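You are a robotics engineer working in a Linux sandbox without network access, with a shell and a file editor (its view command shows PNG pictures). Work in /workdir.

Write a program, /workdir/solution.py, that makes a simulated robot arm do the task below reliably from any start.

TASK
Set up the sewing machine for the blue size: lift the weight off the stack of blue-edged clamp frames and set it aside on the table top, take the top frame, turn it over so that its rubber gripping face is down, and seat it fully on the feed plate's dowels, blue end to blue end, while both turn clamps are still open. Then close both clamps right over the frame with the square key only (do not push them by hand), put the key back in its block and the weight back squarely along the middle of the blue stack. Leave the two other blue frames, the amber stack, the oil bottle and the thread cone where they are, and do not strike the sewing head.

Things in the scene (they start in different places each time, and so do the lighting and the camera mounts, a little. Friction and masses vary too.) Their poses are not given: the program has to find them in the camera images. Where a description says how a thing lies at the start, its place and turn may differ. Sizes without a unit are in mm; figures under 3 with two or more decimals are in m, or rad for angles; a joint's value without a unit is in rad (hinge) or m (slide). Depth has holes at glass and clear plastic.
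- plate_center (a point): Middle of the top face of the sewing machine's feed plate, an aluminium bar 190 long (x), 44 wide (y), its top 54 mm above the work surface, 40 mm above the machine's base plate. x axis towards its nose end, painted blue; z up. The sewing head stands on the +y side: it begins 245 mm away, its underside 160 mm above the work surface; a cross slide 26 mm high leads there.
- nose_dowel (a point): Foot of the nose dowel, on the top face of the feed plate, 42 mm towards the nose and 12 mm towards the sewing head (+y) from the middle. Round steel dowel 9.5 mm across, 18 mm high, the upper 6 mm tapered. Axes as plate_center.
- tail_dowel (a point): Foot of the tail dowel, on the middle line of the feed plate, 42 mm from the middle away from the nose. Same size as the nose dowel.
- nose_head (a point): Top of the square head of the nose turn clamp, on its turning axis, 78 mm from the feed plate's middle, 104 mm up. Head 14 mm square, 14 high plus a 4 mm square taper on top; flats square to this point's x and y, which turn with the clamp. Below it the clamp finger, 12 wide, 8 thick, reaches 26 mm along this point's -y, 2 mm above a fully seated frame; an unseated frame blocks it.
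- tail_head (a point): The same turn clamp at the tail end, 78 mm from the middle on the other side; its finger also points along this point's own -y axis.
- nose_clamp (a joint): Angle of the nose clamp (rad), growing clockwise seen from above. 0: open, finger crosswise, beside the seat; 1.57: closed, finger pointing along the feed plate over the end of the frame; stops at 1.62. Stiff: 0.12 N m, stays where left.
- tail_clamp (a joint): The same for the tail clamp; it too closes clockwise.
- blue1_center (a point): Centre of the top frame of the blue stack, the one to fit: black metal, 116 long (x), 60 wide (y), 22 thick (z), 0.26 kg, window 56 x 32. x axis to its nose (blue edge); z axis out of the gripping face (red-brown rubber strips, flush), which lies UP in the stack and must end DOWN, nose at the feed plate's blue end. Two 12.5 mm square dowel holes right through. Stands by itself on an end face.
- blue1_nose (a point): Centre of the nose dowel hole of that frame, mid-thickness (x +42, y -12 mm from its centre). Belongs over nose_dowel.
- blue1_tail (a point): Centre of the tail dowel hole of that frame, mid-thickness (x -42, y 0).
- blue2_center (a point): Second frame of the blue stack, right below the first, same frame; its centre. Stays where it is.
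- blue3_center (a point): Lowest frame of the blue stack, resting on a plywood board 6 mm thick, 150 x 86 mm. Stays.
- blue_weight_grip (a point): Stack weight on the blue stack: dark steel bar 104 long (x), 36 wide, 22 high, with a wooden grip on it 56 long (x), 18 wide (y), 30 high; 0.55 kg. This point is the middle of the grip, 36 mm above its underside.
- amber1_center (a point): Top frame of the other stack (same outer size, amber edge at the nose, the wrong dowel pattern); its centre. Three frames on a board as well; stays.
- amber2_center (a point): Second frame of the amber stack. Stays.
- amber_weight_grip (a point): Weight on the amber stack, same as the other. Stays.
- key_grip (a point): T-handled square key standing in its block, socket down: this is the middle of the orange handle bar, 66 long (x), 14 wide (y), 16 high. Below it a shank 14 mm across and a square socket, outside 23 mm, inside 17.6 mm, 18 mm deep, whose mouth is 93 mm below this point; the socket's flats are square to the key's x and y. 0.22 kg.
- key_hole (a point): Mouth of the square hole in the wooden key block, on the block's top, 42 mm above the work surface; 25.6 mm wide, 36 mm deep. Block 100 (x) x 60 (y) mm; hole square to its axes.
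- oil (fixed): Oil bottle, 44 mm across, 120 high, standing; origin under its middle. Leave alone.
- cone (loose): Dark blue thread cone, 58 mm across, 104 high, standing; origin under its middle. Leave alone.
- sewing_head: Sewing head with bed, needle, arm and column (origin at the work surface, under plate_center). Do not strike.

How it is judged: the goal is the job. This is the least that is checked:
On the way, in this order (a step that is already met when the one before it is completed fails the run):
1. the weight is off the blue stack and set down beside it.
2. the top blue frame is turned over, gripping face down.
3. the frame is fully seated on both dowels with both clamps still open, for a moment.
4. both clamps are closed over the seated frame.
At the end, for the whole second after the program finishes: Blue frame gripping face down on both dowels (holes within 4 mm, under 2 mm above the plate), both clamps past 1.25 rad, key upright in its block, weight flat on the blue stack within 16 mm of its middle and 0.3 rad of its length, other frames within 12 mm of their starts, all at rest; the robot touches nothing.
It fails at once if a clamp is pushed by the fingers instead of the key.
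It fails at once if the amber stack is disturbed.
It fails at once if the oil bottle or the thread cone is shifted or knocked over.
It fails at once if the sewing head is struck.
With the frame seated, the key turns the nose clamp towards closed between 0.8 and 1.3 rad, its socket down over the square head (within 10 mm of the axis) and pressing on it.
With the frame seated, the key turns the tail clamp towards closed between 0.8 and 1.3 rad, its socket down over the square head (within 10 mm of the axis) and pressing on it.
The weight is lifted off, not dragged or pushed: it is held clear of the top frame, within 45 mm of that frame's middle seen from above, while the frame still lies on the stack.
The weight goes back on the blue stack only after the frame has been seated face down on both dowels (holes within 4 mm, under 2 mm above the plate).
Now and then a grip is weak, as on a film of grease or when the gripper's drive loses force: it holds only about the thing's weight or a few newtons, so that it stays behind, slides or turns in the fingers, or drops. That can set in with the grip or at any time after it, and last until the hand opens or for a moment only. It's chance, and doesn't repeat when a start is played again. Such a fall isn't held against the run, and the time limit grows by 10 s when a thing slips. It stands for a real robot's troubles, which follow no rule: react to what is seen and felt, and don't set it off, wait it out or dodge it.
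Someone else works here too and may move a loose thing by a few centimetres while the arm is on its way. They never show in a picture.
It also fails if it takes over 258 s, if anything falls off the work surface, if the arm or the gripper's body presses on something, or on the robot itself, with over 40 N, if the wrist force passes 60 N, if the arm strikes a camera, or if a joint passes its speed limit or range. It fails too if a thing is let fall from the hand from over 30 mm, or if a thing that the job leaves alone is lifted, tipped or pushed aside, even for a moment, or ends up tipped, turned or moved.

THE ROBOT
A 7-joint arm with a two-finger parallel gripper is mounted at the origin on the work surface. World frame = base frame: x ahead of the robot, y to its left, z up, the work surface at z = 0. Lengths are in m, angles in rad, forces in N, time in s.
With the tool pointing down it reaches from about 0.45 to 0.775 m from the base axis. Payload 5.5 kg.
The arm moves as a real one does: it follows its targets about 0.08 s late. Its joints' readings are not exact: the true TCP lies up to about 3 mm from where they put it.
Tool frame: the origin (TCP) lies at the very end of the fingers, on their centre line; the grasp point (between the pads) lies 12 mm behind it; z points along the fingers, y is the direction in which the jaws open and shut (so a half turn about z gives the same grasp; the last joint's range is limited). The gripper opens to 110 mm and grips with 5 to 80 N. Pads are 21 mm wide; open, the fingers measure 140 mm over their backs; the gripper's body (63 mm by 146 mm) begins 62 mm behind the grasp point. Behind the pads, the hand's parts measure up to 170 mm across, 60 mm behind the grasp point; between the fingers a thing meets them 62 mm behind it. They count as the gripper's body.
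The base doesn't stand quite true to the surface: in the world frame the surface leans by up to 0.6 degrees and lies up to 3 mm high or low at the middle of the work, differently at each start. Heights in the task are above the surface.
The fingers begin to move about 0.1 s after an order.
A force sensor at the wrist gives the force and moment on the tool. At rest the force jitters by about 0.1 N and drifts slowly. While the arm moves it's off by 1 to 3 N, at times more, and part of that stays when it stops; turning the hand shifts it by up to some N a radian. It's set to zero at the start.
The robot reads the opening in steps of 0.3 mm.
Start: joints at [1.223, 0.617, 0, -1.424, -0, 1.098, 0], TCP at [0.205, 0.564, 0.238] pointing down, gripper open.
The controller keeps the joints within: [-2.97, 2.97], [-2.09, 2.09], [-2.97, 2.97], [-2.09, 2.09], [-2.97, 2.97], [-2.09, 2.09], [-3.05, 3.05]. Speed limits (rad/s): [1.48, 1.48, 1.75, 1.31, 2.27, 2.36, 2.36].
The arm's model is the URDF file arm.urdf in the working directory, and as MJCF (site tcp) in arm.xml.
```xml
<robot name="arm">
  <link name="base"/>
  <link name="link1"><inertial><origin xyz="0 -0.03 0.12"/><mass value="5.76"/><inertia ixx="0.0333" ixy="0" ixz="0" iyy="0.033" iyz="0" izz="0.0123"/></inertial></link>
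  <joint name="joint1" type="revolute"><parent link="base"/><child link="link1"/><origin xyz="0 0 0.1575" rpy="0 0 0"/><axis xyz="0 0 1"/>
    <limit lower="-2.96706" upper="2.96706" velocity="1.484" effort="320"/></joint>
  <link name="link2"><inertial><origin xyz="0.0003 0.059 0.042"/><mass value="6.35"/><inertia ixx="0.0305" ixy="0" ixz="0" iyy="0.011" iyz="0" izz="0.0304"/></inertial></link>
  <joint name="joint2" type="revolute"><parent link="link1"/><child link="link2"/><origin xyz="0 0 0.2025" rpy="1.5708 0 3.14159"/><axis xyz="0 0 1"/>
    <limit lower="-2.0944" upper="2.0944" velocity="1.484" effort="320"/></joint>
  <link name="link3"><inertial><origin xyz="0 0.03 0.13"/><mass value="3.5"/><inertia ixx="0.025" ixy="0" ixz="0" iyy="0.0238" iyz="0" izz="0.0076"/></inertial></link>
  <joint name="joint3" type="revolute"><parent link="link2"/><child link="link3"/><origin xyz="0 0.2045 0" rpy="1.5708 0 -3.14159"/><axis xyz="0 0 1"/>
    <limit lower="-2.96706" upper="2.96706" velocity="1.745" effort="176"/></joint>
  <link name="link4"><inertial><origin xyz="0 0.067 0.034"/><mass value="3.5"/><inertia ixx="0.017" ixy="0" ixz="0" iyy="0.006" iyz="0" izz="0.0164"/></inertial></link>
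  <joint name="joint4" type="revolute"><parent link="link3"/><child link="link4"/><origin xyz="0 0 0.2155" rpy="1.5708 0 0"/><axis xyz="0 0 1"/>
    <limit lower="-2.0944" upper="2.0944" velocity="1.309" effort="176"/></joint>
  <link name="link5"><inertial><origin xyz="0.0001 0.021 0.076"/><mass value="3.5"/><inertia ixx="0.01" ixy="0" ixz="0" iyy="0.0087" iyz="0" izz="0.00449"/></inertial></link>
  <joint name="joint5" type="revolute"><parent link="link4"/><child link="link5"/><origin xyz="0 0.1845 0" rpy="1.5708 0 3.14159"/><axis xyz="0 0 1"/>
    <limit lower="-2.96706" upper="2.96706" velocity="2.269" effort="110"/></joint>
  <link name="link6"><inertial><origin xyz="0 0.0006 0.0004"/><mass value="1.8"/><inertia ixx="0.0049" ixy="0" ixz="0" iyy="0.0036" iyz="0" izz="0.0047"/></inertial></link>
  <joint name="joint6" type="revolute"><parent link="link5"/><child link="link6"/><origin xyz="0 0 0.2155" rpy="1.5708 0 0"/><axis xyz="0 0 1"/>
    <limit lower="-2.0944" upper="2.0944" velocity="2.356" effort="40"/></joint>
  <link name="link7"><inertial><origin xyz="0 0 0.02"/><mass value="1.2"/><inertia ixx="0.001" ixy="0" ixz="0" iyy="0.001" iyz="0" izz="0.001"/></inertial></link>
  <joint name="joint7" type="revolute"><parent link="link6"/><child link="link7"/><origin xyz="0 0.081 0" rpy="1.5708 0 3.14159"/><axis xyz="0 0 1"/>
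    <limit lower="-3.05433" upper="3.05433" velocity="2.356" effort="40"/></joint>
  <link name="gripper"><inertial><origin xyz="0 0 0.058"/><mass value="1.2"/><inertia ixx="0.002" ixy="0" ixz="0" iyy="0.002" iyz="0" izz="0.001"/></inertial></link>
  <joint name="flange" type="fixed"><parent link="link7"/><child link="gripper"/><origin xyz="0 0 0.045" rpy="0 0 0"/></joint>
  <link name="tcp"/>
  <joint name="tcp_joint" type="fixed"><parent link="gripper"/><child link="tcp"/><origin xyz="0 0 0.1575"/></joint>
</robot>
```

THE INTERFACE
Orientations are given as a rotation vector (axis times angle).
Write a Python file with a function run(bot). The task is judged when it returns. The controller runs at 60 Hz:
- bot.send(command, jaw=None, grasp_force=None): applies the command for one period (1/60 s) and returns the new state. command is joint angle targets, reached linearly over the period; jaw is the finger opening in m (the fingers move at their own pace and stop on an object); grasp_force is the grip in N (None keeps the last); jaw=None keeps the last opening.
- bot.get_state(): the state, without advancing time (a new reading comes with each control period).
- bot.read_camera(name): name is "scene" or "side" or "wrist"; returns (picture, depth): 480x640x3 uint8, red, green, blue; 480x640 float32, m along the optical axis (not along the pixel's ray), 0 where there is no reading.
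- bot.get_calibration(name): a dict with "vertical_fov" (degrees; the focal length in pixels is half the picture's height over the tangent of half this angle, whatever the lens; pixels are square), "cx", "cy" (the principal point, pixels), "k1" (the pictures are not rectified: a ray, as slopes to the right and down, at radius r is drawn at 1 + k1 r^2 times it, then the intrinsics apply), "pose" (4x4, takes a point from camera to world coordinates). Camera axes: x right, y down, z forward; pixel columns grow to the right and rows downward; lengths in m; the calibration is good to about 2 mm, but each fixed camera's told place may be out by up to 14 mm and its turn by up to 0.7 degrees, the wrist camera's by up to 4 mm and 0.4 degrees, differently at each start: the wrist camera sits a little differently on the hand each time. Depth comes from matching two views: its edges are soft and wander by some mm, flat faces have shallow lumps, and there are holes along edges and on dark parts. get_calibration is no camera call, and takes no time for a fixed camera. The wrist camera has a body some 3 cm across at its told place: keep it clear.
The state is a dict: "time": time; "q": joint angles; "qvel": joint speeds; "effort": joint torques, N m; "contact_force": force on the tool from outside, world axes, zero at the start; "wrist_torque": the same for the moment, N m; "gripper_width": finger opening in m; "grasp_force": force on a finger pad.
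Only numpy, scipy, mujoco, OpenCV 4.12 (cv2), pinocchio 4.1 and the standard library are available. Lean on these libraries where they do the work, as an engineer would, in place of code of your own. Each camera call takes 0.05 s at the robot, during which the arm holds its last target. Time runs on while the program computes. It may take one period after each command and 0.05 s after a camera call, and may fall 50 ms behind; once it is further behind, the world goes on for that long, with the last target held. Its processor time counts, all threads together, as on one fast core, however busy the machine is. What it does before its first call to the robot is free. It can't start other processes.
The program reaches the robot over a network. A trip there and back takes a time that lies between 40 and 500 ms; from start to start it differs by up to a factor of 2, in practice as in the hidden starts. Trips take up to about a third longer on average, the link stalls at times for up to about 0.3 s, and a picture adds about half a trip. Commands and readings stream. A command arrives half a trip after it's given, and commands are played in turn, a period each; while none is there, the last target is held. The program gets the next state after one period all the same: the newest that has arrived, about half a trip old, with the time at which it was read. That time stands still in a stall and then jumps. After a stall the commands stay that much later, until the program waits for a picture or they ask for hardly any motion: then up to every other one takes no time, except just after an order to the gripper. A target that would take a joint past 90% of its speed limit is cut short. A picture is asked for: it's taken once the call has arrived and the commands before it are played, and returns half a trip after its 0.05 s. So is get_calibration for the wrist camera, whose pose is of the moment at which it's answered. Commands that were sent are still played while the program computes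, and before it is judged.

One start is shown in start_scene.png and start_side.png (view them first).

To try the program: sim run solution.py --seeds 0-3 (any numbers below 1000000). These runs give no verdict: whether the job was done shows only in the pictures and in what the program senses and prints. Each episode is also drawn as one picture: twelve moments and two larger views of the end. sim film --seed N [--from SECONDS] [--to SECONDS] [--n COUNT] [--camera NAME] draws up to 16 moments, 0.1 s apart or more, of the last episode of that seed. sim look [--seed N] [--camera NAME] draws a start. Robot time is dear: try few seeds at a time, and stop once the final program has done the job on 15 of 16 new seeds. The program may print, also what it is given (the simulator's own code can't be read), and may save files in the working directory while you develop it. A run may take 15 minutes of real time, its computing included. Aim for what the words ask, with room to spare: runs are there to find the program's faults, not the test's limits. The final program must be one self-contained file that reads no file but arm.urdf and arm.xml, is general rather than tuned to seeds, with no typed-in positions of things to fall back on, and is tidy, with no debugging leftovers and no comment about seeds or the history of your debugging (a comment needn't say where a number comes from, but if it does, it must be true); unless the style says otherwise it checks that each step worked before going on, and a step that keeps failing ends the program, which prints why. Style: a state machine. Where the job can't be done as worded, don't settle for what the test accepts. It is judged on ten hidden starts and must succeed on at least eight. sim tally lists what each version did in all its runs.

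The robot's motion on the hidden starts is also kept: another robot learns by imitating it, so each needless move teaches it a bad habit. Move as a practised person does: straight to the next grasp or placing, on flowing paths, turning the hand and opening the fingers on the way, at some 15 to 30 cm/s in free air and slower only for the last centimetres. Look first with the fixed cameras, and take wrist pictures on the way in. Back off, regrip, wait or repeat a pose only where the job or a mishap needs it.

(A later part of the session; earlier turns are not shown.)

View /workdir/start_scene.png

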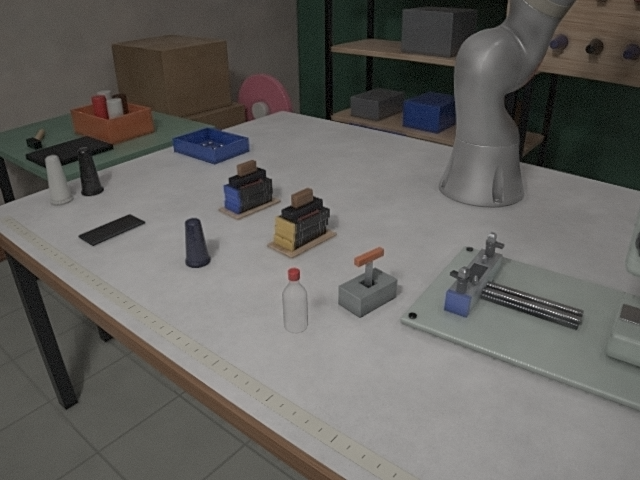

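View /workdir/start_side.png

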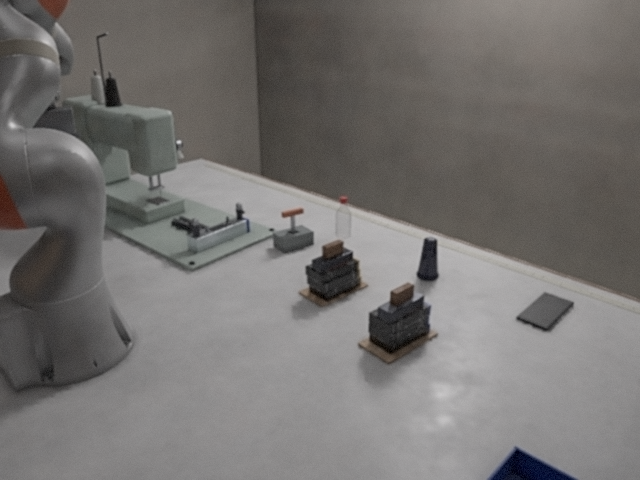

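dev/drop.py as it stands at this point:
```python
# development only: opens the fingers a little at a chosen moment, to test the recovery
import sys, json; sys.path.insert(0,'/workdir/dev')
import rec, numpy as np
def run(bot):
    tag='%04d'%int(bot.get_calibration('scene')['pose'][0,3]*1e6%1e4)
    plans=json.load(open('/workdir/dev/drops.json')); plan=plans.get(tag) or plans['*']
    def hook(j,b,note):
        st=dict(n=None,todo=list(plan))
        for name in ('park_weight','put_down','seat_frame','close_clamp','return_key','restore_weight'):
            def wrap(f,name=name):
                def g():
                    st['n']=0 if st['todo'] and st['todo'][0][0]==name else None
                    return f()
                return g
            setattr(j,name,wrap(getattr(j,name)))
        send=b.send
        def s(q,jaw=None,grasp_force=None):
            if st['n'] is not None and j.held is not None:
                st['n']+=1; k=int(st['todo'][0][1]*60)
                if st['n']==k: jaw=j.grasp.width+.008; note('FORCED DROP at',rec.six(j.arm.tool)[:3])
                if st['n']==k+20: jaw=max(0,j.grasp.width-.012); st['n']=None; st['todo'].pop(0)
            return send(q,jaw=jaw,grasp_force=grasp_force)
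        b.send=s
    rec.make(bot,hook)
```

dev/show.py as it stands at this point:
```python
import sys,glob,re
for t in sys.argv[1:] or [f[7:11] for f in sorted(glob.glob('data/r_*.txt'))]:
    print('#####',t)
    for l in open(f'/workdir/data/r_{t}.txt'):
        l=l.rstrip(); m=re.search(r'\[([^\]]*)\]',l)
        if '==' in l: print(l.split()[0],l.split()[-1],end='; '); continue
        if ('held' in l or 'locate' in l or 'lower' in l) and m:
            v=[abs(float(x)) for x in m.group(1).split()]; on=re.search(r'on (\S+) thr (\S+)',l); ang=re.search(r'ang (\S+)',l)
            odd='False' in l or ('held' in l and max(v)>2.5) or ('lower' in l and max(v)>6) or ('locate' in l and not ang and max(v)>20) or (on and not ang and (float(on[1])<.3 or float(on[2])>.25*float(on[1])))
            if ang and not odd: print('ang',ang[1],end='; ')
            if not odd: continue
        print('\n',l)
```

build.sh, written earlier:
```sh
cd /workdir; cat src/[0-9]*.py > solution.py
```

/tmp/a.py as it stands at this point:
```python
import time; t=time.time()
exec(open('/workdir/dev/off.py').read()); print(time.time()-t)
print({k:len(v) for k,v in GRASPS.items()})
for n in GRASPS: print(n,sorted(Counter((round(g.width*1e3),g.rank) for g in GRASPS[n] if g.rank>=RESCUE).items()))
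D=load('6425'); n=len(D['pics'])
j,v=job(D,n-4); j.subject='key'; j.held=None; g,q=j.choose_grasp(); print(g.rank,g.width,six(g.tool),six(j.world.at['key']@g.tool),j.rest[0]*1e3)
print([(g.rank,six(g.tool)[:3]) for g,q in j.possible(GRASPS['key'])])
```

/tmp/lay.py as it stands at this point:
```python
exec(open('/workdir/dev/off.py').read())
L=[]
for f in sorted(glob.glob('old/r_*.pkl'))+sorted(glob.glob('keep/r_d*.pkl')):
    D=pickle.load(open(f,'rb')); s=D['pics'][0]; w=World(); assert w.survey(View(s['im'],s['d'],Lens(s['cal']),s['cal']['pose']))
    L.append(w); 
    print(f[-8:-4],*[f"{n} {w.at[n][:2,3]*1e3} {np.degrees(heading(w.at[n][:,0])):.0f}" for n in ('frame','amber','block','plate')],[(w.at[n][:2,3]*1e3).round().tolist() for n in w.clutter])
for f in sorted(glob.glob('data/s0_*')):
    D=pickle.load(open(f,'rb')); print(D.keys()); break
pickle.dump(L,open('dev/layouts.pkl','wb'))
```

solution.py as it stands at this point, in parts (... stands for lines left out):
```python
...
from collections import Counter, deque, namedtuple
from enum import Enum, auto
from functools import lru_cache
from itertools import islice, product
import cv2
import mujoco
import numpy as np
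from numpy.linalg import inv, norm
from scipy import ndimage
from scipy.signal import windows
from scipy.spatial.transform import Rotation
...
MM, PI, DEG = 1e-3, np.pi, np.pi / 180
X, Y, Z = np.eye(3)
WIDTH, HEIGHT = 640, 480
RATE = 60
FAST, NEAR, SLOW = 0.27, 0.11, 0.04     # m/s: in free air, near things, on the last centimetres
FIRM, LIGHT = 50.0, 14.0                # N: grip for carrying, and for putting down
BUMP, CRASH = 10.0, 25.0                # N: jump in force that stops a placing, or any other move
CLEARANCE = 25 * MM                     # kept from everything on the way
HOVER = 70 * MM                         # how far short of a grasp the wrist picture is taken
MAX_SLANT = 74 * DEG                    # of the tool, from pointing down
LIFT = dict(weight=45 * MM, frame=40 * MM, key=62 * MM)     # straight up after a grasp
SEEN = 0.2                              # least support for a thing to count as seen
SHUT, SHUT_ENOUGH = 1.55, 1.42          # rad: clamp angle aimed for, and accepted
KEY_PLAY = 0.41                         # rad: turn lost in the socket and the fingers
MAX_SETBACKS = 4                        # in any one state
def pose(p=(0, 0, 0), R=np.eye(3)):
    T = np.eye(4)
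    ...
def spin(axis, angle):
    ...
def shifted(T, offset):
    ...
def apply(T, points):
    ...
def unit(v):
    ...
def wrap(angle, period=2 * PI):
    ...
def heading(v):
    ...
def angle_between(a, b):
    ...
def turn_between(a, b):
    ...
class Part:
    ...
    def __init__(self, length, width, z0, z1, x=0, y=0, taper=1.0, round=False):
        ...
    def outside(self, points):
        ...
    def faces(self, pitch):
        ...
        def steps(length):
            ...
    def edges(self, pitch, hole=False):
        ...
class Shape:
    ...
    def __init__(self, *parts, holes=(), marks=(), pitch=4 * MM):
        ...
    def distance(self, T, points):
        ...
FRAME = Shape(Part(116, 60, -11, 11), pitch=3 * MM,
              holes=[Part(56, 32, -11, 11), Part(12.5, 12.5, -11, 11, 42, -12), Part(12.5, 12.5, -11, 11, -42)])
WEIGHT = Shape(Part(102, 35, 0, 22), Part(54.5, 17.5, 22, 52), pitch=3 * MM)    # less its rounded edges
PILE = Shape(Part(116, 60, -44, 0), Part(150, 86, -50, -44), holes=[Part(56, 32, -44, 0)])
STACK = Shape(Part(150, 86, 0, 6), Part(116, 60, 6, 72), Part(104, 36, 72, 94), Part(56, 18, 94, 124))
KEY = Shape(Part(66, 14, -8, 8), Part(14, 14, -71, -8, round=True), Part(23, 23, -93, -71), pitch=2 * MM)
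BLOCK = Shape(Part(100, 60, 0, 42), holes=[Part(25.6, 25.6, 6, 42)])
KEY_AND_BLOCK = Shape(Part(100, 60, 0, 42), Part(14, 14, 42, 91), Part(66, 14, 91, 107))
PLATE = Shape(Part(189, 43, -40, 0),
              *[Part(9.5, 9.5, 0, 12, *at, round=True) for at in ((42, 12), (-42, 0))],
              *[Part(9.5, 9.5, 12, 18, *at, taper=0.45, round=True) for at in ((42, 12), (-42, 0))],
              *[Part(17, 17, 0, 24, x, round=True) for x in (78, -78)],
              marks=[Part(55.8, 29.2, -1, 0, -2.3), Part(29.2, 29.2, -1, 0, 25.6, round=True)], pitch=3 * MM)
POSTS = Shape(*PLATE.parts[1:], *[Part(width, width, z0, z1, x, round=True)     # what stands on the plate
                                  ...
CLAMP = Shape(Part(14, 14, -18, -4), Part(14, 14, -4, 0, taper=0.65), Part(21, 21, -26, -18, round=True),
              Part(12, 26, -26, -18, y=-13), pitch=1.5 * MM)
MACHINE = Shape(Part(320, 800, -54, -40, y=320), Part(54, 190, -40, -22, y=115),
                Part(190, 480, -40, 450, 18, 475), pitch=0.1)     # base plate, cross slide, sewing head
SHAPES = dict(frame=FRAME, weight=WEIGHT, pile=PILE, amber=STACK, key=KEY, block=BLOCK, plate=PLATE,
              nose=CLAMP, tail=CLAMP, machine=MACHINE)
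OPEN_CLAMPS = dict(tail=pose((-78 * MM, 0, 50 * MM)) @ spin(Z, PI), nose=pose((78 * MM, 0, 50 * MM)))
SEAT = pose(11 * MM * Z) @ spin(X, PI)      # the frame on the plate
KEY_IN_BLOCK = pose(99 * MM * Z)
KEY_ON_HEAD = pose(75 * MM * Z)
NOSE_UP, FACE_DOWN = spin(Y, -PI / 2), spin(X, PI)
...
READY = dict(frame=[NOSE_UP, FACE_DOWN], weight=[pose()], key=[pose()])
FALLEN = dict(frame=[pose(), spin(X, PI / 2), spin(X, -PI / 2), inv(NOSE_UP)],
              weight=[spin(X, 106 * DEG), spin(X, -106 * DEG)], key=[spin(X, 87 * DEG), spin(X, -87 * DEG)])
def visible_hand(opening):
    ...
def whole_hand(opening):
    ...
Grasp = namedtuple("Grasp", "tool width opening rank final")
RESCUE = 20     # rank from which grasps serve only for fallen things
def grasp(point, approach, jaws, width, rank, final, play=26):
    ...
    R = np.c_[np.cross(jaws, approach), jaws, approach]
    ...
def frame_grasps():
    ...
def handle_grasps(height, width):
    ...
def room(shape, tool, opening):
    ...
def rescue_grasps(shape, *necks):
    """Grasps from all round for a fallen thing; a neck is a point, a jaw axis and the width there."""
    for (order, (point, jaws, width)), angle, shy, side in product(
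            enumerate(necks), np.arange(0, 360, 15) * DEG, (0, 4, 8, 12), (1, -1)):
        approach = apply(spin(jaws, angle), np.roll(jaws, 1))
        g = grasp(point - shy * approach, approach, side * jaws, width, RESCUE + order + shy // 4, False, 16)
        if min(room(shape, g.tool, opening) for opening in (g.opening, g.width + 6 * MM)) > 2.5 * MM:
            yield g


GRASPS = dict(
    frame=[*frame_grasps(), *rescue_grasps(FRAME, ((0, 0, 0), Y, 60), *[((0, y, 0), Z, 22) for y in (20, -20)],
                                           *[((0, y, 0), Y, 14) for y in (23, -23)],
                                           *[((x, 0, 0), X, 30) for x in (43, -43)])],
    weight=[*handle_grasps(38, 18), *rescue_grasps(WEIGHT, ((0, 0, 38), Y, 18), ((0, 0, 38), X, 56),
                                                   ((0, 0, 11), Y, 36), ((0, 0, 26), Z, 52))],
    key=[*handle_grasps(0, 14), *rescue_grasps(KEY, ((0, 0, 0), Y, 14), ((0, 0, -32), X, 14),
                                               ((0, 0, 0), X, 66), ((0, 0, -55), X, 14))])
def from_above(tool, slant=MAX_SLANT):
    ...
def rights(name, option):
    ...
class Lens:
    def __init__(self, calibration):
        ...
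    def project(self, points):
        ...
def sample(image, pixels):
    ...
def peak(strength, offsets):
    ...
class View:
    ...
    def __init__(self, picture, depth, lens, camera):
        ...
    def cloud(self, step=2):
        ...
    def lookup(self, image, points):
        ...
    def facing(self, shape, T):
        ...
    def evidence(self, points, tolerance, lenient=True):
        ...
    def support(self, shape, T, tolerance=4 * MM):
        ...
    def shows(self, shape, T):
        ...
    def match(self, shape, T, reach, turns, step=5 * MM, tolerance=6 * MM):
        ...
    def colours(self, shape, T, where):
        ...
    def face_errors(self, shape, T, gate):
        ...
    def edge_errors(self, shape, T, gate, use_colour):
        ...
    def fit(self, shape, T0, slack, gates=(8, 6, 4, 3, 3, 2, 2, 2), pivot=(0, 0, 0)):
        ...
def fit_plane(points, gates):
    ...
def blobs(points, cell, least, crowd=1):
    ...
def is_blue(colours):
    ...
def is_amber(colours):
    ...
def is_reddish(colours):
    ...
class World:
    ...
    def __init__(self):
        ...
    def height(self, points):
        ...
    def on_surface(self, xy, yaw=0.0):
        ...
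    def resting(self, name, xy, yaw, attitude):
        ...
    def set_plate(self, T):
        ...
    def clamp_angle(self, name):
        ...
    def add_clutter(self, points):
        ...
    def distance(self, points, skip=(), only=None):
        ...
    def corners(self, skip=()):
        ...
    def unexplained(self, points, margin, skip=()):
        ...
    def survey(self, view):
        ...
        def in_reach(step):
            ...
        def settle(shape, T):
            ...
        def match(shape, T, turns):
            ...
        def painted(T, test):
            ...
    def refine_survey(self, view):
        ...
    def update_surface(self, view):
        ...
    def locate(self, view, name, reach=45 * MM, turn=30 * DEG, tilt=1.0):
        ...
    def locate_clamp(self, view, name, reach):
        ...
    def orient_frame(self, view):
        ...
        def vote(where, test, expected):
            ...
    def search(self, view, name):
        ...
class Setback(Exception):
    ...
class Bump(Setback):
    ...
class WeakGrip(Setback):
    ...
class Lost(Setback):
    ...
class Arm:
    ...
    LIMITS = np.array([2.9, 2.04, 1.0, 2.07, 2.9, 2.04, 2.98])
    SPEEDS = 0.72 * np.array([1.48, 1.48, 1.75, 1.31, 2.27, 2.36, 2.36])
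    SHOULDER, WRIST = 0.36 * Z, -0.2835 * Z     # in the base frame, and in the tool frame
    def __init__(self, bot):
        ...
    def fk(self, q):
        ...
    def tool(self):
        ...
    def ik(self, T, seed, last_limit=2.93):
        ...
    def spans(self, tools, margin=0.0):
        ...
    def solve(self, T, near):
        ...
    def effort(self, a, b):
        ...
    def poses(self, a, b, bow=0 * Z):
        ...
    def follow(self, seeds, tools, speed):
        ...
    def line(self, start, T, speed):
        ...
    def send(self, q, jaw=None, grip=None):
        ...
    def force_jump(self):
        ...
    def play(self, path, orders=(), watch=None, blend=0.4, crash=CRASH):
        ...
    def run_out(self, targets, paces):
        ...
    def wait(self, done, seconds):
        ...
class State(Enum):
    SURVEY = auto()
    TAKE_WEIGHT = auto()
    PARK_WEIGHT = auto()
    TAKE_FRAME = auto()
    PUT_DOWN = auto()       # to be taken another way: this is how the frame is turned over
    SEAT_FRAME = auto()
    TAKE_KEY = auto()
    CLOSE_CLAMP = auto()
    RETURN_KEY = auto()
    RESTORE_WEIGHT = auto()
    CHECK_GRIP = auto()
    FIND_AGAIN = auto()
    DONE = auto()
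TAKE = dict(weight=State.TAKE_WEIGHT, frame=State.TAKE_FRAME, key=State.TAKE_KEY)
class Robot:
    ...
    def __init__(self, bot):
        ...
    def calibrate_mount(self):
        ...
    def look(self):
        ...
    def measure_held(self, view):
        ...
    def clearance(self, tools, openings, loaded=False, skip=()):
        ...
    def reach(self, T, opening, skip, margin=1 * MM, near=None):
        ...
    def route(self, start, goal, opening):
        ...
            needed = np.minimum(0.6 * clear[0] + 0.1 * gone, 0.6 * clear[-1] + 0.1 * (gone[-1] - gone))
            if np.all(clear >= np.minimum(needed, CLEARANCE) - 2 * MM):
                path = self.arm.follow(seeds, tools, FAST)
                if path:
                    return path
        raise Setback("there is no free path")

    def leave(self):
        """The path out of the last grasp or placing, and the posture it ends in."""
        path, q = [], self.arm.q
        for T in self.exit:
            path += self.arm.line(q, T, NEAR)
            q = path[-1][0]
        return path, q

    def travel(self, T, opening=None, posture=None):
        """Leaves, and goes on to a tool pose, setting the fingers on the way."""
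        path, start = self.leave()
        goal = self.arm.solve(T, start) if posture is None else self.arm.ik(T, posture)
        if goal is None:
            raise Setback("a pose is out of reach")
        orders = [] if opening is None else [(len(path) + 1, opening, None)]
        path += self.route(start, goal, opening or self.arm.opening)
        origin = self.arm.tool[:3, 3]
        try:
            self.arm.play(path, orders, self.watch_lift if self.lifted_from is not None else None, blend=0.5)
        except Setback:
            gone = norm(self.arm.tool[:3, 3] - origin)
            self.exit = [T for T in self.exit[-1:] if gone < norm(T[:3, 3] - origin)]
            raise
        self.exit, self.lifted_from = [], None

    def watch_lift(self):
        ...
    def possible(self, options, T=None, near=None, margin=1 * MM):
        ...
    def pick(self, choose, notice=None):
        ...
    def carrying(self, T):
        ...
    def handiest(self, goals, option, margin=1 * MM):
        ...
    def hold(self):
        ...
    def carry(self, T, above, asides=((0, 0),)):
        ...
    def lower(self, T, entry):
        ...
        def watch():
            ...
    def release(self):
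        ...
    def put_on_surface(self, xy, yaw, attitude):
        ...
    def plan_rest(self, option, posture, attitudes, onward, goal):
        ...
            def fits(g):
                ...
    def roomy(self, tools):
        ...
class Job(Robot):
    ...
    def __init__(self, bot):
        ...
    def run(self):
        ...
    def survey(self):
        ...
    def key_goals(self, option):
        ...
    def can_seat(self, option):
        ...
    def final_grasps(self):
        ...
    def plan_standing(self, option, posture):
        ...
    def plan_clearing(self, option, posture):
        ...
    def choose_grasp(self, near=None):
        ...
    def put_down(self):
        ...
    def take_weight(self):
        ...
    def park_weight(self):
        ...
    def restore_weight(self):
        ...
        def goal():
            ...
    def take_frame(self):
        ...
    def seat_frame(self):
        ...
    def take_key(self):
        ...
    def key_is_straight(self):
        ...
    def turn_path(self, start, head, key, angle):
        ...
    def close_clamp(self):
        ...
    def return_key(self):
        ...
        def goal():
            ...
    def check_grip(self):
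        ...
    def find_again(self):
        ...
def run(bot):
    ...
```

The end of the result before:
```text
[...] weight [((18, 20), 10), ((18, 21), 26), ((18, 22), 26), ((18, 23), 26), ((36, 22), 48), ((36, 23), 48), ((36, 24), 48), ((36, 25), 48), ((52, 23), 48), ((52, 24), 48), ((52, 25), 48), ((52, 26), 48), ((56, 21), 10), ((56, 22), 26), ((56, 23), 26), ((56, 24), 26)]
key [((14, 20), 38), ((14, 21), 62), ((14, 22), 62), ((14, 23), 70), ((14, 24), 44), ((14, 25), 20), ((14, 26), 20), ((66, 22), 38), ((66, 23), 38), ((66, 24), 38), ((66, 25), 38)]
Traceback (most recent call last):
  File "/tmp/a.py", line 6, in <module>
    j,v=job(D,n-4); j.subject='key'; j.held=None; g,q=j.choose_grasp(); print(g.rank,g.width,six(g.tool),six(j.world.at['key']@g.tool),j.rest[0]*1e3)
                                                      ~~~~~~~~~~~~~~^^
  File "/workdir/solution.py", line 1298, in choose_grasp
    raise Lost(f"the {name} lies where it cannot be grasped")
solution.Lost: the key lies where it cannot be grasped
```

```bash
cd /workdir && python3 - <<'E'
exec(open('/workdir/dev/ed.py').read())
sub('20','((0, 0, 0), X, 66), ((0, 0, -55), X, 14))])','((0, 0, 0), X, 66), ((0, 0, -48), X, 14), ((0, 0, -80), X, 23))])')
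E
bash dev/build.sh; python3 /tmp/a.py | tail -3
```

```text
key [((14, 20), 38), ((14, 21), 62), ((14, 22), 62), ((14, 23), 90), ((14, 24), 52), ((14, 25), 28), ((14, 26), 28), ((23, 24), 38), ((23, 25), 38), ((23, 26), 38), ((23, 27), 42), ((66, 22), 38), ((66, 23), 38), ((66, 24), 38), ((66, 25), 38)]
25 0.014 [  0.   -3.5 -46.   46.7  46.7 -80.9] [665.9  86.5   9.9  90.6 128.5 -20.6] [ 286.2 -457.9]
[(25, array([  0. ,  -3.5, -46. ])), (26, array([  0.,  -0., -48.]))]
```

```bash
cd /workdir && echo '{"6425":[["return_key",1.2]],"3765":[["close_clamp",1.3]],"*":[["restore_weight",0.8]]}' > dev/drops.json; rm -f data/r_*; sim run dev/drop.py --seeds 7,12 2>&1 | tail -40 ; python3 dev/show.py
```

```text
seed 7: ran (96.43 s, 2.74 s of it while the program computed)
  peaks (forces smoothed over 0.04 s; joint_speed as a share of its limit): {'wrist_N': 7.87, 'joint_speed': 0.72}
  printed:
    8.1 s, PARK_WEIGHT: it slipped out of the fingers
    11.8 s, PARK_WEIGHT: the grip on the weight is weak
    52.2 s, RETURN_KEY: it slipped out of the fingers
    The frame is seated and clamped; key and weight are back.
    tag 6425
seed 12: ran (81.28 s, 1.98 s of it while the program computed)
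  peaks (forces smoothed over 0.04 s; joint_speed as a share of its limit): {'wrist_N': 17.54, 'joint_speed': 0.72}
  printed:
    60.6 s, RESTORE_WEIGHT: the weight cannot be made out in the hand
    61.1 s, RESTORE_WEIGHT: it slipped out of the fingers
    79.8 s, TAKE_WEIGHT: a pose is out of reach
    79.8 s, TAKE_WEIGHT: a pose is out of reach
    79.8 s, TAKE_WEIGHT: a pose is out of reach
    79.8 s, TAKE_WEIGHT: a pose is out of reach
    79.8 s, TAKE_WEIGHT: a pose is out of reach
    Giving up: TAKE_WEIGHT keeps failing.
    tag 8058
seed 7 drawn, picture: /workdir/pics/film_55_7.png
seed 12 drawn, picture: /workdir/pics/film_55_12.png
2 run
##### 6425
0.0 SURVEY; 0.0 TAKE_WEIGHT; 7.2 PARK_WEIGHT; 8.1 FIND_AGAIN; 8.5 TAKE_WEIGHT; 11.4 PARK_WEIGHT; 11.8 CHECK_GRIP; 
   11.9   held [  0.7   0.  -10.7  -0.2   0.1   0.1] on 0.50 thr 0.00 24ms
12.6 TAKE_WEIGHT; 15.4 PARK_WEIGHT; 18.4 TAKE_FRAME; 
   18.4    choose_grasp 134ms
21.6 PUT_DOWN; 25.6 TAKE_FRAME; 
   25.6    route 112ms
29.8 SEAT_FRAME; 34.4 TAKE_KEY; 38.5 CLOSE_CLAMP; ang 0.17; ang 1.55; 44.7 CLOSE_CLAMP; ang 0.14; ang 1.52; 50.1 RETURN_KEY; 
   51.3 FORCED DROP at [640.  100.8 178.1]
52.2 FIND_AGAIN; 
   52.6   locate key False [ 0. -0.  0.  0.  0.  0.] on 0.00 thr 0.00 20ms

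   55.4   locate pile False [-0.  0.  0.  0.  0.  0.] on 0.12 thr 0.00 27ms

   55.4   locate key True [683.9  41.5  10.9  92.5  17.3  17. ] on 0.85 thr 0.00 209ms
55.4 TAKE_KEY; 
   55.4    choose_grasp 355ms
59.7 PUT_DOWN; 
   59.7    route 801ms
66.0 TAKE_KEY; 
   68.5   locate block False [-0.  0.  0.  0.  0.  0.] on 0.00 thr 0.00 52ms

   68.5    choose_grasp 156ms

   70.2   locate block False [-0.  0.  0.  0.  0.  0.] on 0.00 thr 0.00 44ms
72.0 PUT_DOWN; 75.8 TAKE_KEY; 
   77.1   locate block False [-0.  0.  0.  0.  0.  0.] on 0.00 thr 0.00 26ms

   78.1   locate block False [-0.  0.  0.  0.  0.  0.] on 0.00 thr 0.00 35ms
79.9 RETURN_KEY; 
   79.9    route 118ms

   83.2   locate block True [-0.1 -2.5  0.   0.   0.1  0.3] on 0.28 thr 0.00 44ms
85.9 TAKE_WEIGHT; 
   85.9    route 91ms
91.0 RESTORE_WEIGHT; 
 low grip: [(7.9, 0), (8.0, 0), (8.1, 0), (11.6, 16), (11.7, 16), (11.8, 16), (11.9, 16)]
##### 8058
0.0 SURVEY; 0.0 TAKE_WEIGHT; 6.9 PARK_WEIGHT; 9.7 TAKE_FRAME; 
    9.7    choose_grasp 100ms
13.0 PUT_DOWN; 
   13.0    route 192ms
17.0 TAKE_FRAME; 
   17.0    route 102ms
21.1 SEAT_FRAME; 25.6 TAKE_KEY; 29.7 CLOSE_CLAMP; 
   32.0   held [ 0.5 -0.1 -5.4 -0.   0.6 -0. ] on 0.44 thr 0.00 20ms
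ang 0.07; ang 1.56; 35.8 CLOSE_CLAMP; 
   37.6   held [ 0.2  0.3 -5.1  0.2 -0.2  0.1] on 0.46 thr 0.00 28ms
ang 0.08; 37.6 RETURN_KEY; 41.9 TAKE_KEY; 44.6 CLOSE_CLAMP; ang 0.07; ang 1.52; 50.7 RETURN_KEY; 54.9 TAKE_WEIGHT; 59.4 RESTORE_WEIGHT; 
   60.2 FORCED DROP at [ 510.9 -429.8   91.4]
60.6 RESTORE_WEIGHT; 61.1 FIND_AGAIN; 
   61.5   locate weight False [ 0.  0. -0.  0.  0.  0.] on 0.17 thr 0.39 20ms

   64.0   locate amber True [ 0.5  0.3 -0.8 -0.5 -0.1 -0.2] on 0.29 thr 0.00 28ms

   64.0   locate block False [ 0. -0.  0.  0.  0.  0.] on 0.01 thr 0.00 12ms

   64.0   locate plate False [-0.  0.  0.  0.  0.  0.] on 0.00 thr 0.00 52ms

   64.0   locate weight True [ 519.4 -438.6   25.9  -10.  -140.3  105.8] on 0.91 thr 0.00 472ms
64.0 TAKE_WEIGHT; 67.5 PUT_DOWN; 71.1 TAKE_WEIGHT; 75.2 PARK_WEIGHT; 79.8 TAKE_WEIGHT; 79.8 TAKE_WEIGHT; 79.8 TAKE_WEIGHT; 79.8 TAKE_WEIGHT; 79.8 TAKE_WEIGHT; 
 low grip: [(36.6, 20), (36.7, 17)]
```

```bash
cd /workdir && tail -14 data/r_8058.txt; cat > /tmp/a.py <<'E'
exec(open('/workdir/dev/off.py').read())
D=load('8058'); n=len(D['pics'])
j,v=job(D,n-1,len(D['log'])-1); print(np.degrees(j.arm.q),six(j.arm.tool)); T=j.arm.tool@pose(-.045*Z)
print(j.arm.ik(T,j.arm.q), norm(apply(T,Arm.WRIST)-Arm.SHOULDER))
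E
python3 /tmp/a.py
```

```text
  69.5   held [ 0.1  0.7 -1.3  1.8  0.  -0. ] on 0.40 thr 0.00 20ms
  70.6   lower dF max [0.9 0.7 2.5] end [-0.4 -0.2 -0.4]
  71.1 == TAKE_WEIGHT
  73.4   locate pile True [ 2.1  0.8 -0.5  1.   0.2  1.4] on 0.67 thr 0.00 56ms 
  73.4   locate weight True [ 1.2  0.2  3.  -1.1 -0.2 -0.4] on 0.82 thr 0.00 48ms 
  75.2 == PARK_WEIGHT
  78.3   held [-0.1 -0.2 -0.9 -0.2  0.  -0. ] on 0.98 thr 0.00 24ms
  79.6   lower dF max [0.9 2.2 2. ] end [ 0.2  0.1 -0.4]
  79.8 == TAKE_WEIGHT
  79.8 == TAKE_WEIGHT
  79.8 == TAKE_WEIGHT
  79.8 == TAKE_WEIGHT
  79.8 == TAKE_WEIGHT
low grip: [(36.6, 20), (36.7, 17)]
[-38.6  81.2   0.  -46.4 -11.9 110.9 -10.9] [ 352.  -350.3   36.7  -26.9 -118.1  -15.4]
None 0.7855782685767272
```

```bash
cd /workdir && python3 - <<'E'
exec(open('/workdir/dev/ed.py').read())
between('60','    def leave(self):','    def travel(self','''    def leave(self):
        """The path out of the last grasp or placing (straight up if need be), and the posture it ends in."""
        arm, path, q = self.arm, [], self.arm.q
        for T in self.exit:
            if arm.ik(T, q) is None:
                T = shifted(arm.fk(q), 40 * MM * Z)
            path += arm.line(q, T, NEAR)
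            q = path[-1][0]
        return path, q

''')
E
bash dev/build.sh; cat > /tmp/a.py <<'E'
exec(open('/workdir/dev/off.py').read())
D=load('8058'); n=len(D['pics'])
j,v=job(D,n-1,len(D['log'])-1); j.world.at['weight']=j.arm.tool@j.held; j.held=None; j.exit=[j.arm.tool@pose(-.045*Z)]; j.arm.opening=.034
g,q=j.choose_grasp(); print(g.rank, six(j.world.at['weight'])); j.travel(j.world.at['weight']@g.tool@pose(-HOVER*Z),g.opening,q); print(len(j.bot.sent)/60)
E
python3 /tmp/a.py; OMP_NUM_THREADS=1 python3 dev/dry.py 500 560;  rm -f data/r_*; sim run dev/rec.py --seeds 20-27 2>&1 | grep -v drawn ; python3 dev/show.py
```

```text
0 [ 355.4 -352.     0.8   -0.4   -0.3   64.3]
1.8833333333333333
Counter({(0, 0, 0, 0, 0): 49, (0, 1, 0, 0, 0): 8, (0, 8, 0, 0, 0): 3})
time [49.8 51.8 54.4] cpu [0.8 1.2] swivel [28. 46. 55.] speed 0.72
seed 20: ran (53.98 s, 1.07 s of it while the program computed)
  peaks (forces smoothed over 0.04 s; joint_speed as a share of its limit): {'wrist_N': 27.52, 'joint_speed': 0.72}
  printed:
    The frame is seated and clamped; key and weight are back.
    tag 3595
seed 21: ran (57.0 s, 1.08 s of it while the program computed)
  peaks (forces smoothed over 0.04 s; joint_speed as a share of its limit): {'wrist_N': 27.0, 'joint_speed': 0.72}
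  printed:
    36.6 s, CLOSE_CLAMP: the tail clamp is not shut
    The frame is seated and clamped; key and weight are back.
    tag 1384
seed 22: ran (54.09 s, 1.22 s of it while the program computed)
  peaks (forces smoothed over 0.04 s; joint_speed as a share of its limit): {'wrist_N': 13.04, 'joint_speed': 0.72}
  printed:
    The frame is seated and clamped; key and weight are back.
    tag 7696
seed 23: ran (57.28 s, 1.07 s of it while the program computed)
  peaks (forces smoothed over 0.04 s; joint_speed as a share of its limit): {'wrist_N': 22.58, 'joint_speed': 0.72}
  printed:
    The frame is seated and clamped; key and weight are back.
    tag 6692
seed 24: ran (56.26 s, 1.17 s of it while the program computed)
  peaks (forces smoothed over 0.04 s; joint_speed as a share of its limit): {'wrist_N': 23.03, 'joint_speed': 0.72}
  printed:
    The frame is seated and clamped; key and weight are back.
    tag 7002
seed 25: ran (57.23 s, 1.52 s of it while the program computed)
  peaks (forces smoothed over 0.04 s; joint_speed as a share of its limit): {'wrist_N': 10.68, 'joint_speed': 0.72}
  printed:
    30.1 s, CLOSE_CLAMP: the grip on the key is weak
    The frame is seated and clamped; key and weight are back.
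    tag 6038
seed 26: ran (55.46 s, 0.91 s of it while the program computed)
  peaks (forces smoothed over 0.04 s; joint_speed as a share of its limit): {'wrist_N': 13.09, 'joint_speed': 0.72}
  printed:
    The frame is seated and clamped; key and weight are back.
    tag 8539
seed 27: ran (58.1 s, 1.44 s of it while the program computed)
  peaks (forces smoothed over 0.04 s; joint_speed as a share of its limit): {'wrist_N': 16.99, 'joint_speed': 0.72}
  printed:
    The frame is seated and clamped; key and weight are back.
    tag 4599
8 run
##### 1384
0.0 SURVEY; 0.0 TAKE_WEIGHT; 6.7 PARK_WEIGHT; 9.6 TAKE_FRAME; 
    9.6    choose_grasp 145ms
13.4 PUT_DOWN; 17.2 TAKE_FRAME; 
   17.2    route 133ms
21.4 SEAT_FRAME; 26.2 TAKE_KEY; 30.8 CLOSE_CLAMP; ang 0.09; 
   34.4   lower dF max [ 2.5  2.4 29.9] end [ 0.1 -2.4 28.4]

   36.6   locate tail False [0. 0. 0. 0. 0. 0.] on 0.00 thr 0.00 14ms ang 0.09
36.6 CLOSE_CLAMP; ang 1.58; 38.5 CLOSE_CLAMP; ang 0.25; ang 1.52; 43.7 RETURN_KEY; 47.7 TAKE_WEIGHT; 51.4 RESTORE_WEIGHT; 
 low grip: []
##### 3595
0.0 SURVEY; 0.0 TAKE_WEIGHT; 6.6 PARK_WEIGHT; 9.6 TAKE_FRAME; 
    9.6    choose_grasp 112ms
13.1 PUT_DOWN; 16.7 TAKE_FRAME; 
   16.7    route 108ms
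20.8 SEAT_FRAME; 25.4 TAKE_KEY; 30.0 CLOSE_CLAMP; ang 0.28; 
   33.8   lower dF max [ 1.8  1.3 30.9] end [-1.8  0.7 29.2]
ang 1.60; 36.0 CLOSE_CLAMP; ang 0.02; ang 1.51; 41.2 RETURN_KEY; 45.2 TAKE_WEIGHT; 48.7 RESTORE_WEIGHT; 
 low grip: []
##### 4599
0.0 SURVEY; 0.0 TAKE_WEIGHT; 7.5 PARK_WEIGHT; 10.5 TAKE_FRAME; 
   10.5    choose_grasp 120ms
14.4 PUT_DOWN; 18.3 TAKE_FRAME; 
   18.3    route 144ms
22.5 SEAT_FRAME; 27.1 TAKE_KEY; 
   27.1    route 116ms
31.9 CLOSE_CLAMP; ang 0.16; ang 1.53; 38.0 CLOSE_CLAMP; ang 0.02; ang 1.51; 43.9 RETURN_KEY; 48.0 TAKE_WEIGHT; 
   48.0    route 84ms
52.7 RESTORE_WEIGHT; 
 low grip: []
##### 6038
0.0 SURVEY; 0.0 TAKE_WEIGHT; 6.8 PARK_WEIGHT; 9.9 TAKE_FRAME; 
    9.9    choose_grasp 153ms
13.2 PUT_DOWN; 16.9 TAKE_FRAME; 
   16.9    route 148ms
21.2 SEAT_FRAME; 25.7 TAKE_KEY; 29.7 CLOSE_CLAMP; 30.1 CHECK_GRIP; 30.2 CLOSE_CLAMP; ang -0.11; ang 1.56; 36.9 CLOSE_CLAMP; ang -0.00; ang 1.54; 42.5 RETURN_KEY; 46.8 TAKE_WEIGHT; 51.4 RESTORE_WEIGHT; 
 low grip: [(29.9, 34), (30.0, 33), (30.1, 33), (30.2, 33), (30.6, 33), (30.7, 33), (30.8, 33), (30.9, 33), (31.0, 33), (31.1, 33), (31.2, 33), (31.3, 33), (31.4, 33), (31.5, 33), (31.6, 33), (31.7, 33), (31.8, 33), (31.9, 33), (32.0, 33), (32.1, 33), (32.2, 33), (32.3, 33), (32.4, 33), (32.5, 33), (32.6, 33), (32.7, 33), (33.1, 33), (33.2, 33), (33.3, 33), (33.4, 33)]
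##### 6692
0.0 SURVEY; 0.0 TAKE_WEIGHT; 7.0 PARK_WEIGHT; 10.1 TAKE_FRAME; 
   10.1    choose_grasp 129ms
13.6 PUT_DOWN; 17.5 TAKE_FRAME; 
   17.5    route 135ms
21.9 SEAT_FRAME; 26.6 TAKE_KEY; 30.6 CLOSE_CLAMP; ang 0.10; ang 1.56; 36.6 CLOSE_CLAMP; ang 0.13; ang 1.54; 42.4 RETURN_KEY; 46.7 TAKE_WEIGHT; 
   46.7    route 102ms
51.8 RESTORE_WEIGHT; 
 low grip: []
##### 7002
0.0 SURVEY; 0.0 TAKE_WEIGHT; 6.9 PARK_WEIGHT; 9.8 TAKE_FRAME; 12.9 PUT_DOWN; 16.8 TAKE_FRAME; 
   16.8    route 154ms
20.9 SEAT_FRAME; 25.6 TAKE_KEY; 29.6 CLOSE_CLAMP; ang 0.02; ang 1.55; 35.5 CLOSE_CLAMP; ang 0.22; ang 1.54; 40.7 RETURN_KEY; 45.1 TAKE_WEIGHT; 50.4 RESTORE_WEIGHT; 
 low grip: []
##### 7696
0.0 SURVEY; 0.0 TAKE_WEIGHT; 6.7 PARK_WEIGHT; 9.6 TAKE_FRAME; 
    9.6    choose_grasp 178ms
13.0 PUT_DOWN; 16.7 TAKE_FRAME; 
   16.7    route 84ms
20.9 SEAT_FRAME; 
   25.3   lower dF max [1.2 6.4 2.8] end [ 0.4  1.6 -1.4]
25.6 TAKE_KEY; 29.3 CLOSE_CLAMP; ang -0.07; ang 1.58; 35.1 CLOSE_CLAMP; ang -0.04; ang 1.54; 40.6 RETURN_KEY; 45.0 TAKE_WEIGHT; 48.7 RESTORE_WEIGHT; 
 low grip: []
##### 8539
0.0 SURVEY; 0.0 TAKE_WEIGHT; 6.4 PARK_WEIGHT; 9.2 TAKE_FRAME; 
    9.2    choose_grasp 151ms
13.8 PUT_DOWN; 17.6 TAKE_FRAME; 
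   17.6    route 191ms
22.0 SEAT_FRAME; 26.7 TAKE_KEY; 30.7 CLOSE_CLAMP; ang -0.05; ang 1.54; 36.7 CLOSE_CLAMP; ang -0.15; ang 1.51; 42.2 RETURN_KEY; 46.6 TAKE_WEIGHT; 50.1 RESTORE_WEIGHT; 
 low grip: []
```

```bash
cd /workdir && cat > /tmp/a.py <<'E'
exec(open('/workdir/dev/off.py').read())
for t in [f[7:11] for f in sorted(glob.glob('data/r_*.pkl'))]:
    D=load(t); P=D['pics']; F=np.array([l[3]['contact_force'] for l in D['log']]); M=np.array([l[3]['wrist_torque'] for l in D['log']])
    ks=[k for k,p in enumerate(P) if any(n in('nose','tail') for n,_ in p.get('fits',[]))]
    for a,b in zip(ks,ks[1:]):
        if [n for n,_ in P[a]['fits']][-1]==[n for n,_ in P[b]['fits']][-1] and P[b]['t']-P[a]['t']>2.5:
            i,e=P[a]['i'],P[b]['i']; base=F[i:i+10].mean(0)
            print(t,P[a]['fits'][-1][0],'Fz',(F[e-100:e:12,2]-base[2]),'Mz',np.round(M[e-100:e:25,2]-M[i,2],2)*100)
D=load('1384'); ks=[k for k,p in enumerate(D['pics']) if any(n=='tail' for n,_ in p.get('fits',[]))]; sheet(D,ks,cols=3)
E
python3 /tmp/a.py
```

View /workdir/pics/m.png

```text
1384 tail Fz [29.  28.1 26.2 26.1 25.9 25.1 24.3 23.6 24. ] Mz [ 5. 18. 22. 20.]
1384 nose Fz [5.  4.6 5.1 7.1 6.6 6.8 7.8 7.2 7.4] Mz [ 0.  4. 22. 20.]
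3595 tail Fz [29.6 28.6 26.9 27.4 25.9 24.9 25.4 25.7 25.5] Mz [-2.  3. 13.  7.]
3595 nose Fz [5.7 7.9 8.2 8.  8.5 8.5 7.9 8.5 7.7] Mz [ 2. 16. 15. 13.]
4599 tail Fz [17.9 15.3 17.5 17.1 18.1 18.2 18.5 18.6 18.9] Mz [ 2. 19. 23. 19.]
4599 nose Fz [ 7.4  8.5 10.1 10.2 10.  10.6 10.4 10.7 10.2] Mz [ 4. 23. 24. 19.]
6038 tail Fz [11.8 11.8 11.2 12.6 11.7 11.  11.1 11.1 11. ] Mz [ 3. 20. 19. 15.]
6038 nose Fz [6.5 8.5 9.2 9.2 9.  8.9 8.9 8.2 8.9] Mz [ 3. 21. 21. 17.]
6692 tail Fz [24.2 23.8 23.7 24.1 24.  24.5 24.8 24.2 24.2] Mz [ 4. 13.  6. -6.]
6692 nose Fz [-0.3 14.2 12.7 14.7 14.4 14.7 14.  14.4 13.9] Mz [ 2.  7. 30. 39.]
7002 tail Fz [21.9 19.5 20.7 20.8 21.2 21.8 21.5 22.  21.9] Mz [ 4. 15. 15. 10.]
7002 nose Fz [15.8 15.1 16.1 15.9 14.3 15.1 14.9 14.8 14.7] Mz [ 4. 20. 23. 20.]
7696 tail Fz [13.9 14.6 15.4 15.4 14.6 14.2 14.2 14.  14. ] Mz [ 3. 22. 24. 21.]
7696 nose Fz [11.2 13.1 13.1 12.9 12.1 12.6 12.1 12.8 12.3] Mz [ 3. 17. 15. 10.]
8539 tail Fz [14.5 13.6 13.3 13.6 13.6 13.7 13.6 13.2 12.8] Mz [ 3. 19. 19. 16.]
8539 nose Fz [4.8 6.  6.8 6.8 6.3 5.8 6.3 5.7 5.5] Mz [ 1. 18. 18. 13.]
```

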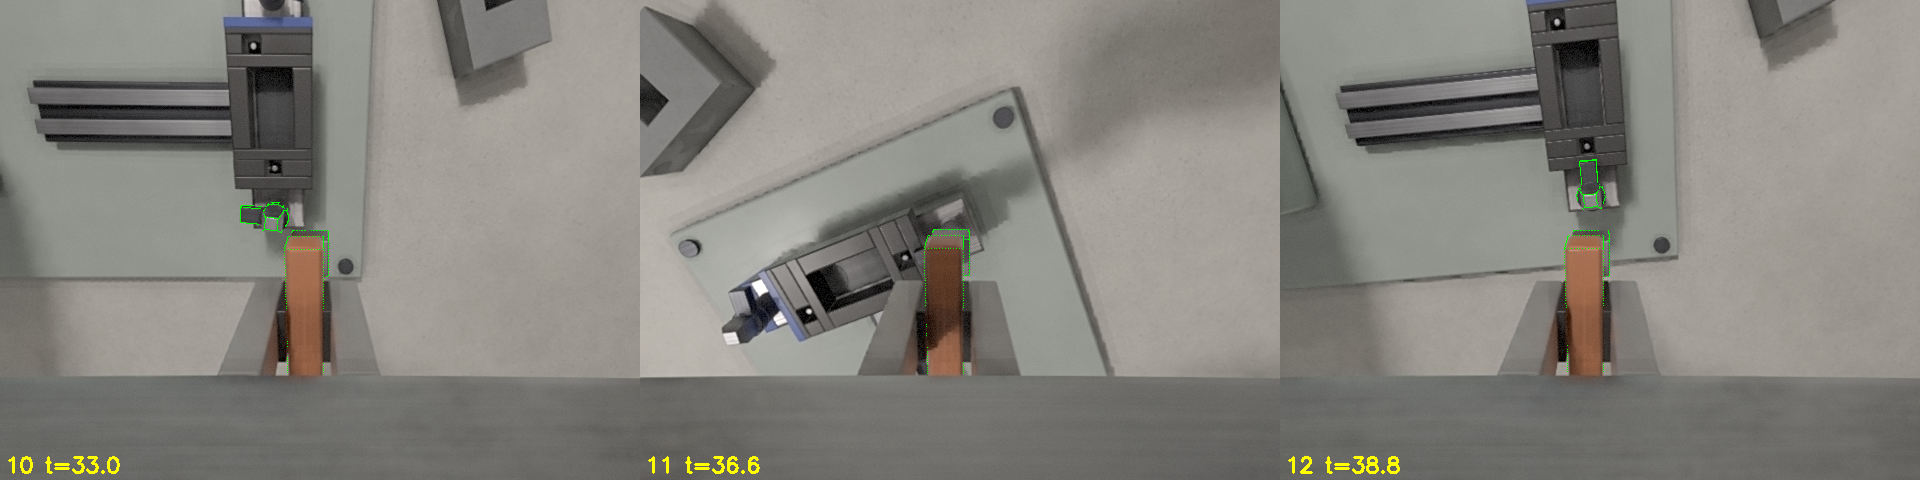

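```bash
cd /workdir && cat > /tmp/a.py <<'E'
exec(open('/workdir/dev/off.py').read())
for f in sorted(glob.glob('data/r_*.pkl'))+sorted(glob.glob('old/r_*.pkl')):
    D=pickle.load(open(f,'rb')); P=D['pics']; fo,c,k=D['lens']; L=Lens(dict(vertical_fov=2*np.degrees(np.arctan(240/fo)),cx=c[0],cy=c[1],k1=k)); D['cal']=None; a=Arm(Fake(D,0)); out=[]
    for p in P:
        for n,T in p.get('fits',[]):
            if n in('nose','tail'):
                tool=a.fk(p['q']); v=View(p['im'],p['d'],L,tool@D['mount'])
                fin=apply(inv(v.camera)@T,CLAMP.points[(CLAMP.points[:,1]<-16*MM)&(CLAMP.normals[:,2]>.9)])
                d=tool[:3,:3].T@-T[:3,1]; out.append('%s %4.0f %.2f q7 %4.0f|'%(n,np.degrees(heading(d)),v.evidence(fin,.003)[0],np.degrees(p['q'][6])))
    print(f[-8:-4],*out)
print(six(D['mount']))
E
python3 /tmp/a.py
```

```text
1384 tail   95 0.86 q7   29| tail  -17 0.00 q7  144| tail  175 0.79 q7   38| nose  -76 0.80 q7   25| nose -115 0.95 q7  137|
3595 tail -164 0.88 q7  -65| tail  159 0.89 q7   48| nose  -89 0.79 q7   21| nose -116 0.88 q7  132|
4599 tail   99 0.86 q7   22| tail   65 0.61 q7  135| nose  -89 0.80 q7   19| nose -116 0.86 q7  130|
6038 tail  -96 0.79 q7 -157| tail -113 0.84 q7  -41| nose  -90 0.82 q7   21| nose -114 0.88 q7  132|
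6692 tail  -84 0.71 q7 -156| tail -113 0.88 q7  -41| nose  -83 0.84 q7   22| nose -114 0.93 q7  133|
7002 tail  -89 0.75 q7 -158| tail -113 0.86 q7  -44| nose  -77 0.77 q7   20| nose -114 0.95 q7  132|
7696 tail  -94 0.82 q7 -162| tail -112 0.88 q7  -46| nose  -92 0.75 q7   17| nose -114 0.88 q7  128|
8539 tail  -93 0.77 q7 -157| tail -114 0.95 q7  -41| nose  -98 0.84 q7   21| nose -116 0.93 q7  132|
0771 tail  -72 0.75 q7 -160| tail -112 0.86 q7  -44| nose  -83 0.75 q7   18| nose -114 0.95 q7  129|
1020 tail  -73 0.73 q7 -150| tail -113 0.93 q7  -34| nose  -88 0.82 q7   26| nose -114 0.88 q7  137|
2683 tail  -88 0.79 q7 -156| tail -114 0.79 q7  -41| nose  -92 0.64 q7   22| nose -113 0.89 q7  133|
4329 tail  -95 0.75 q7 -153| tail -113 0.86 q7  -37| nose  -74 0.77 q7   24| nose -114 0.88 q7  135|
4676 tail  -82 0.77 q7 -158| tail -115 0.93 q7  -42| nose  -86 0.82 q7   20| nose -115 0.88 q7  131|
5330 tail  -85 0.77 q7 -151| tail -113 0.77 q7  -36| nose  -72 0.82 q7   25| nose -116 0.91 q7  136|
8008 tail  -86 0.79 q7 -151| tail -114 0.88 q7  -35| nose  -75 0.77 q7   25| nose -114 0.89 q7  136|
8058 tail  -86 0.77 q7 -154| tail -113 0.89 q7  -39| nose  -85 0.77 q7   24| nose -116 0.95 q7  135|
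[ -70.8   -4.5 -135.2  -12.7   12.9  -89.4]
```

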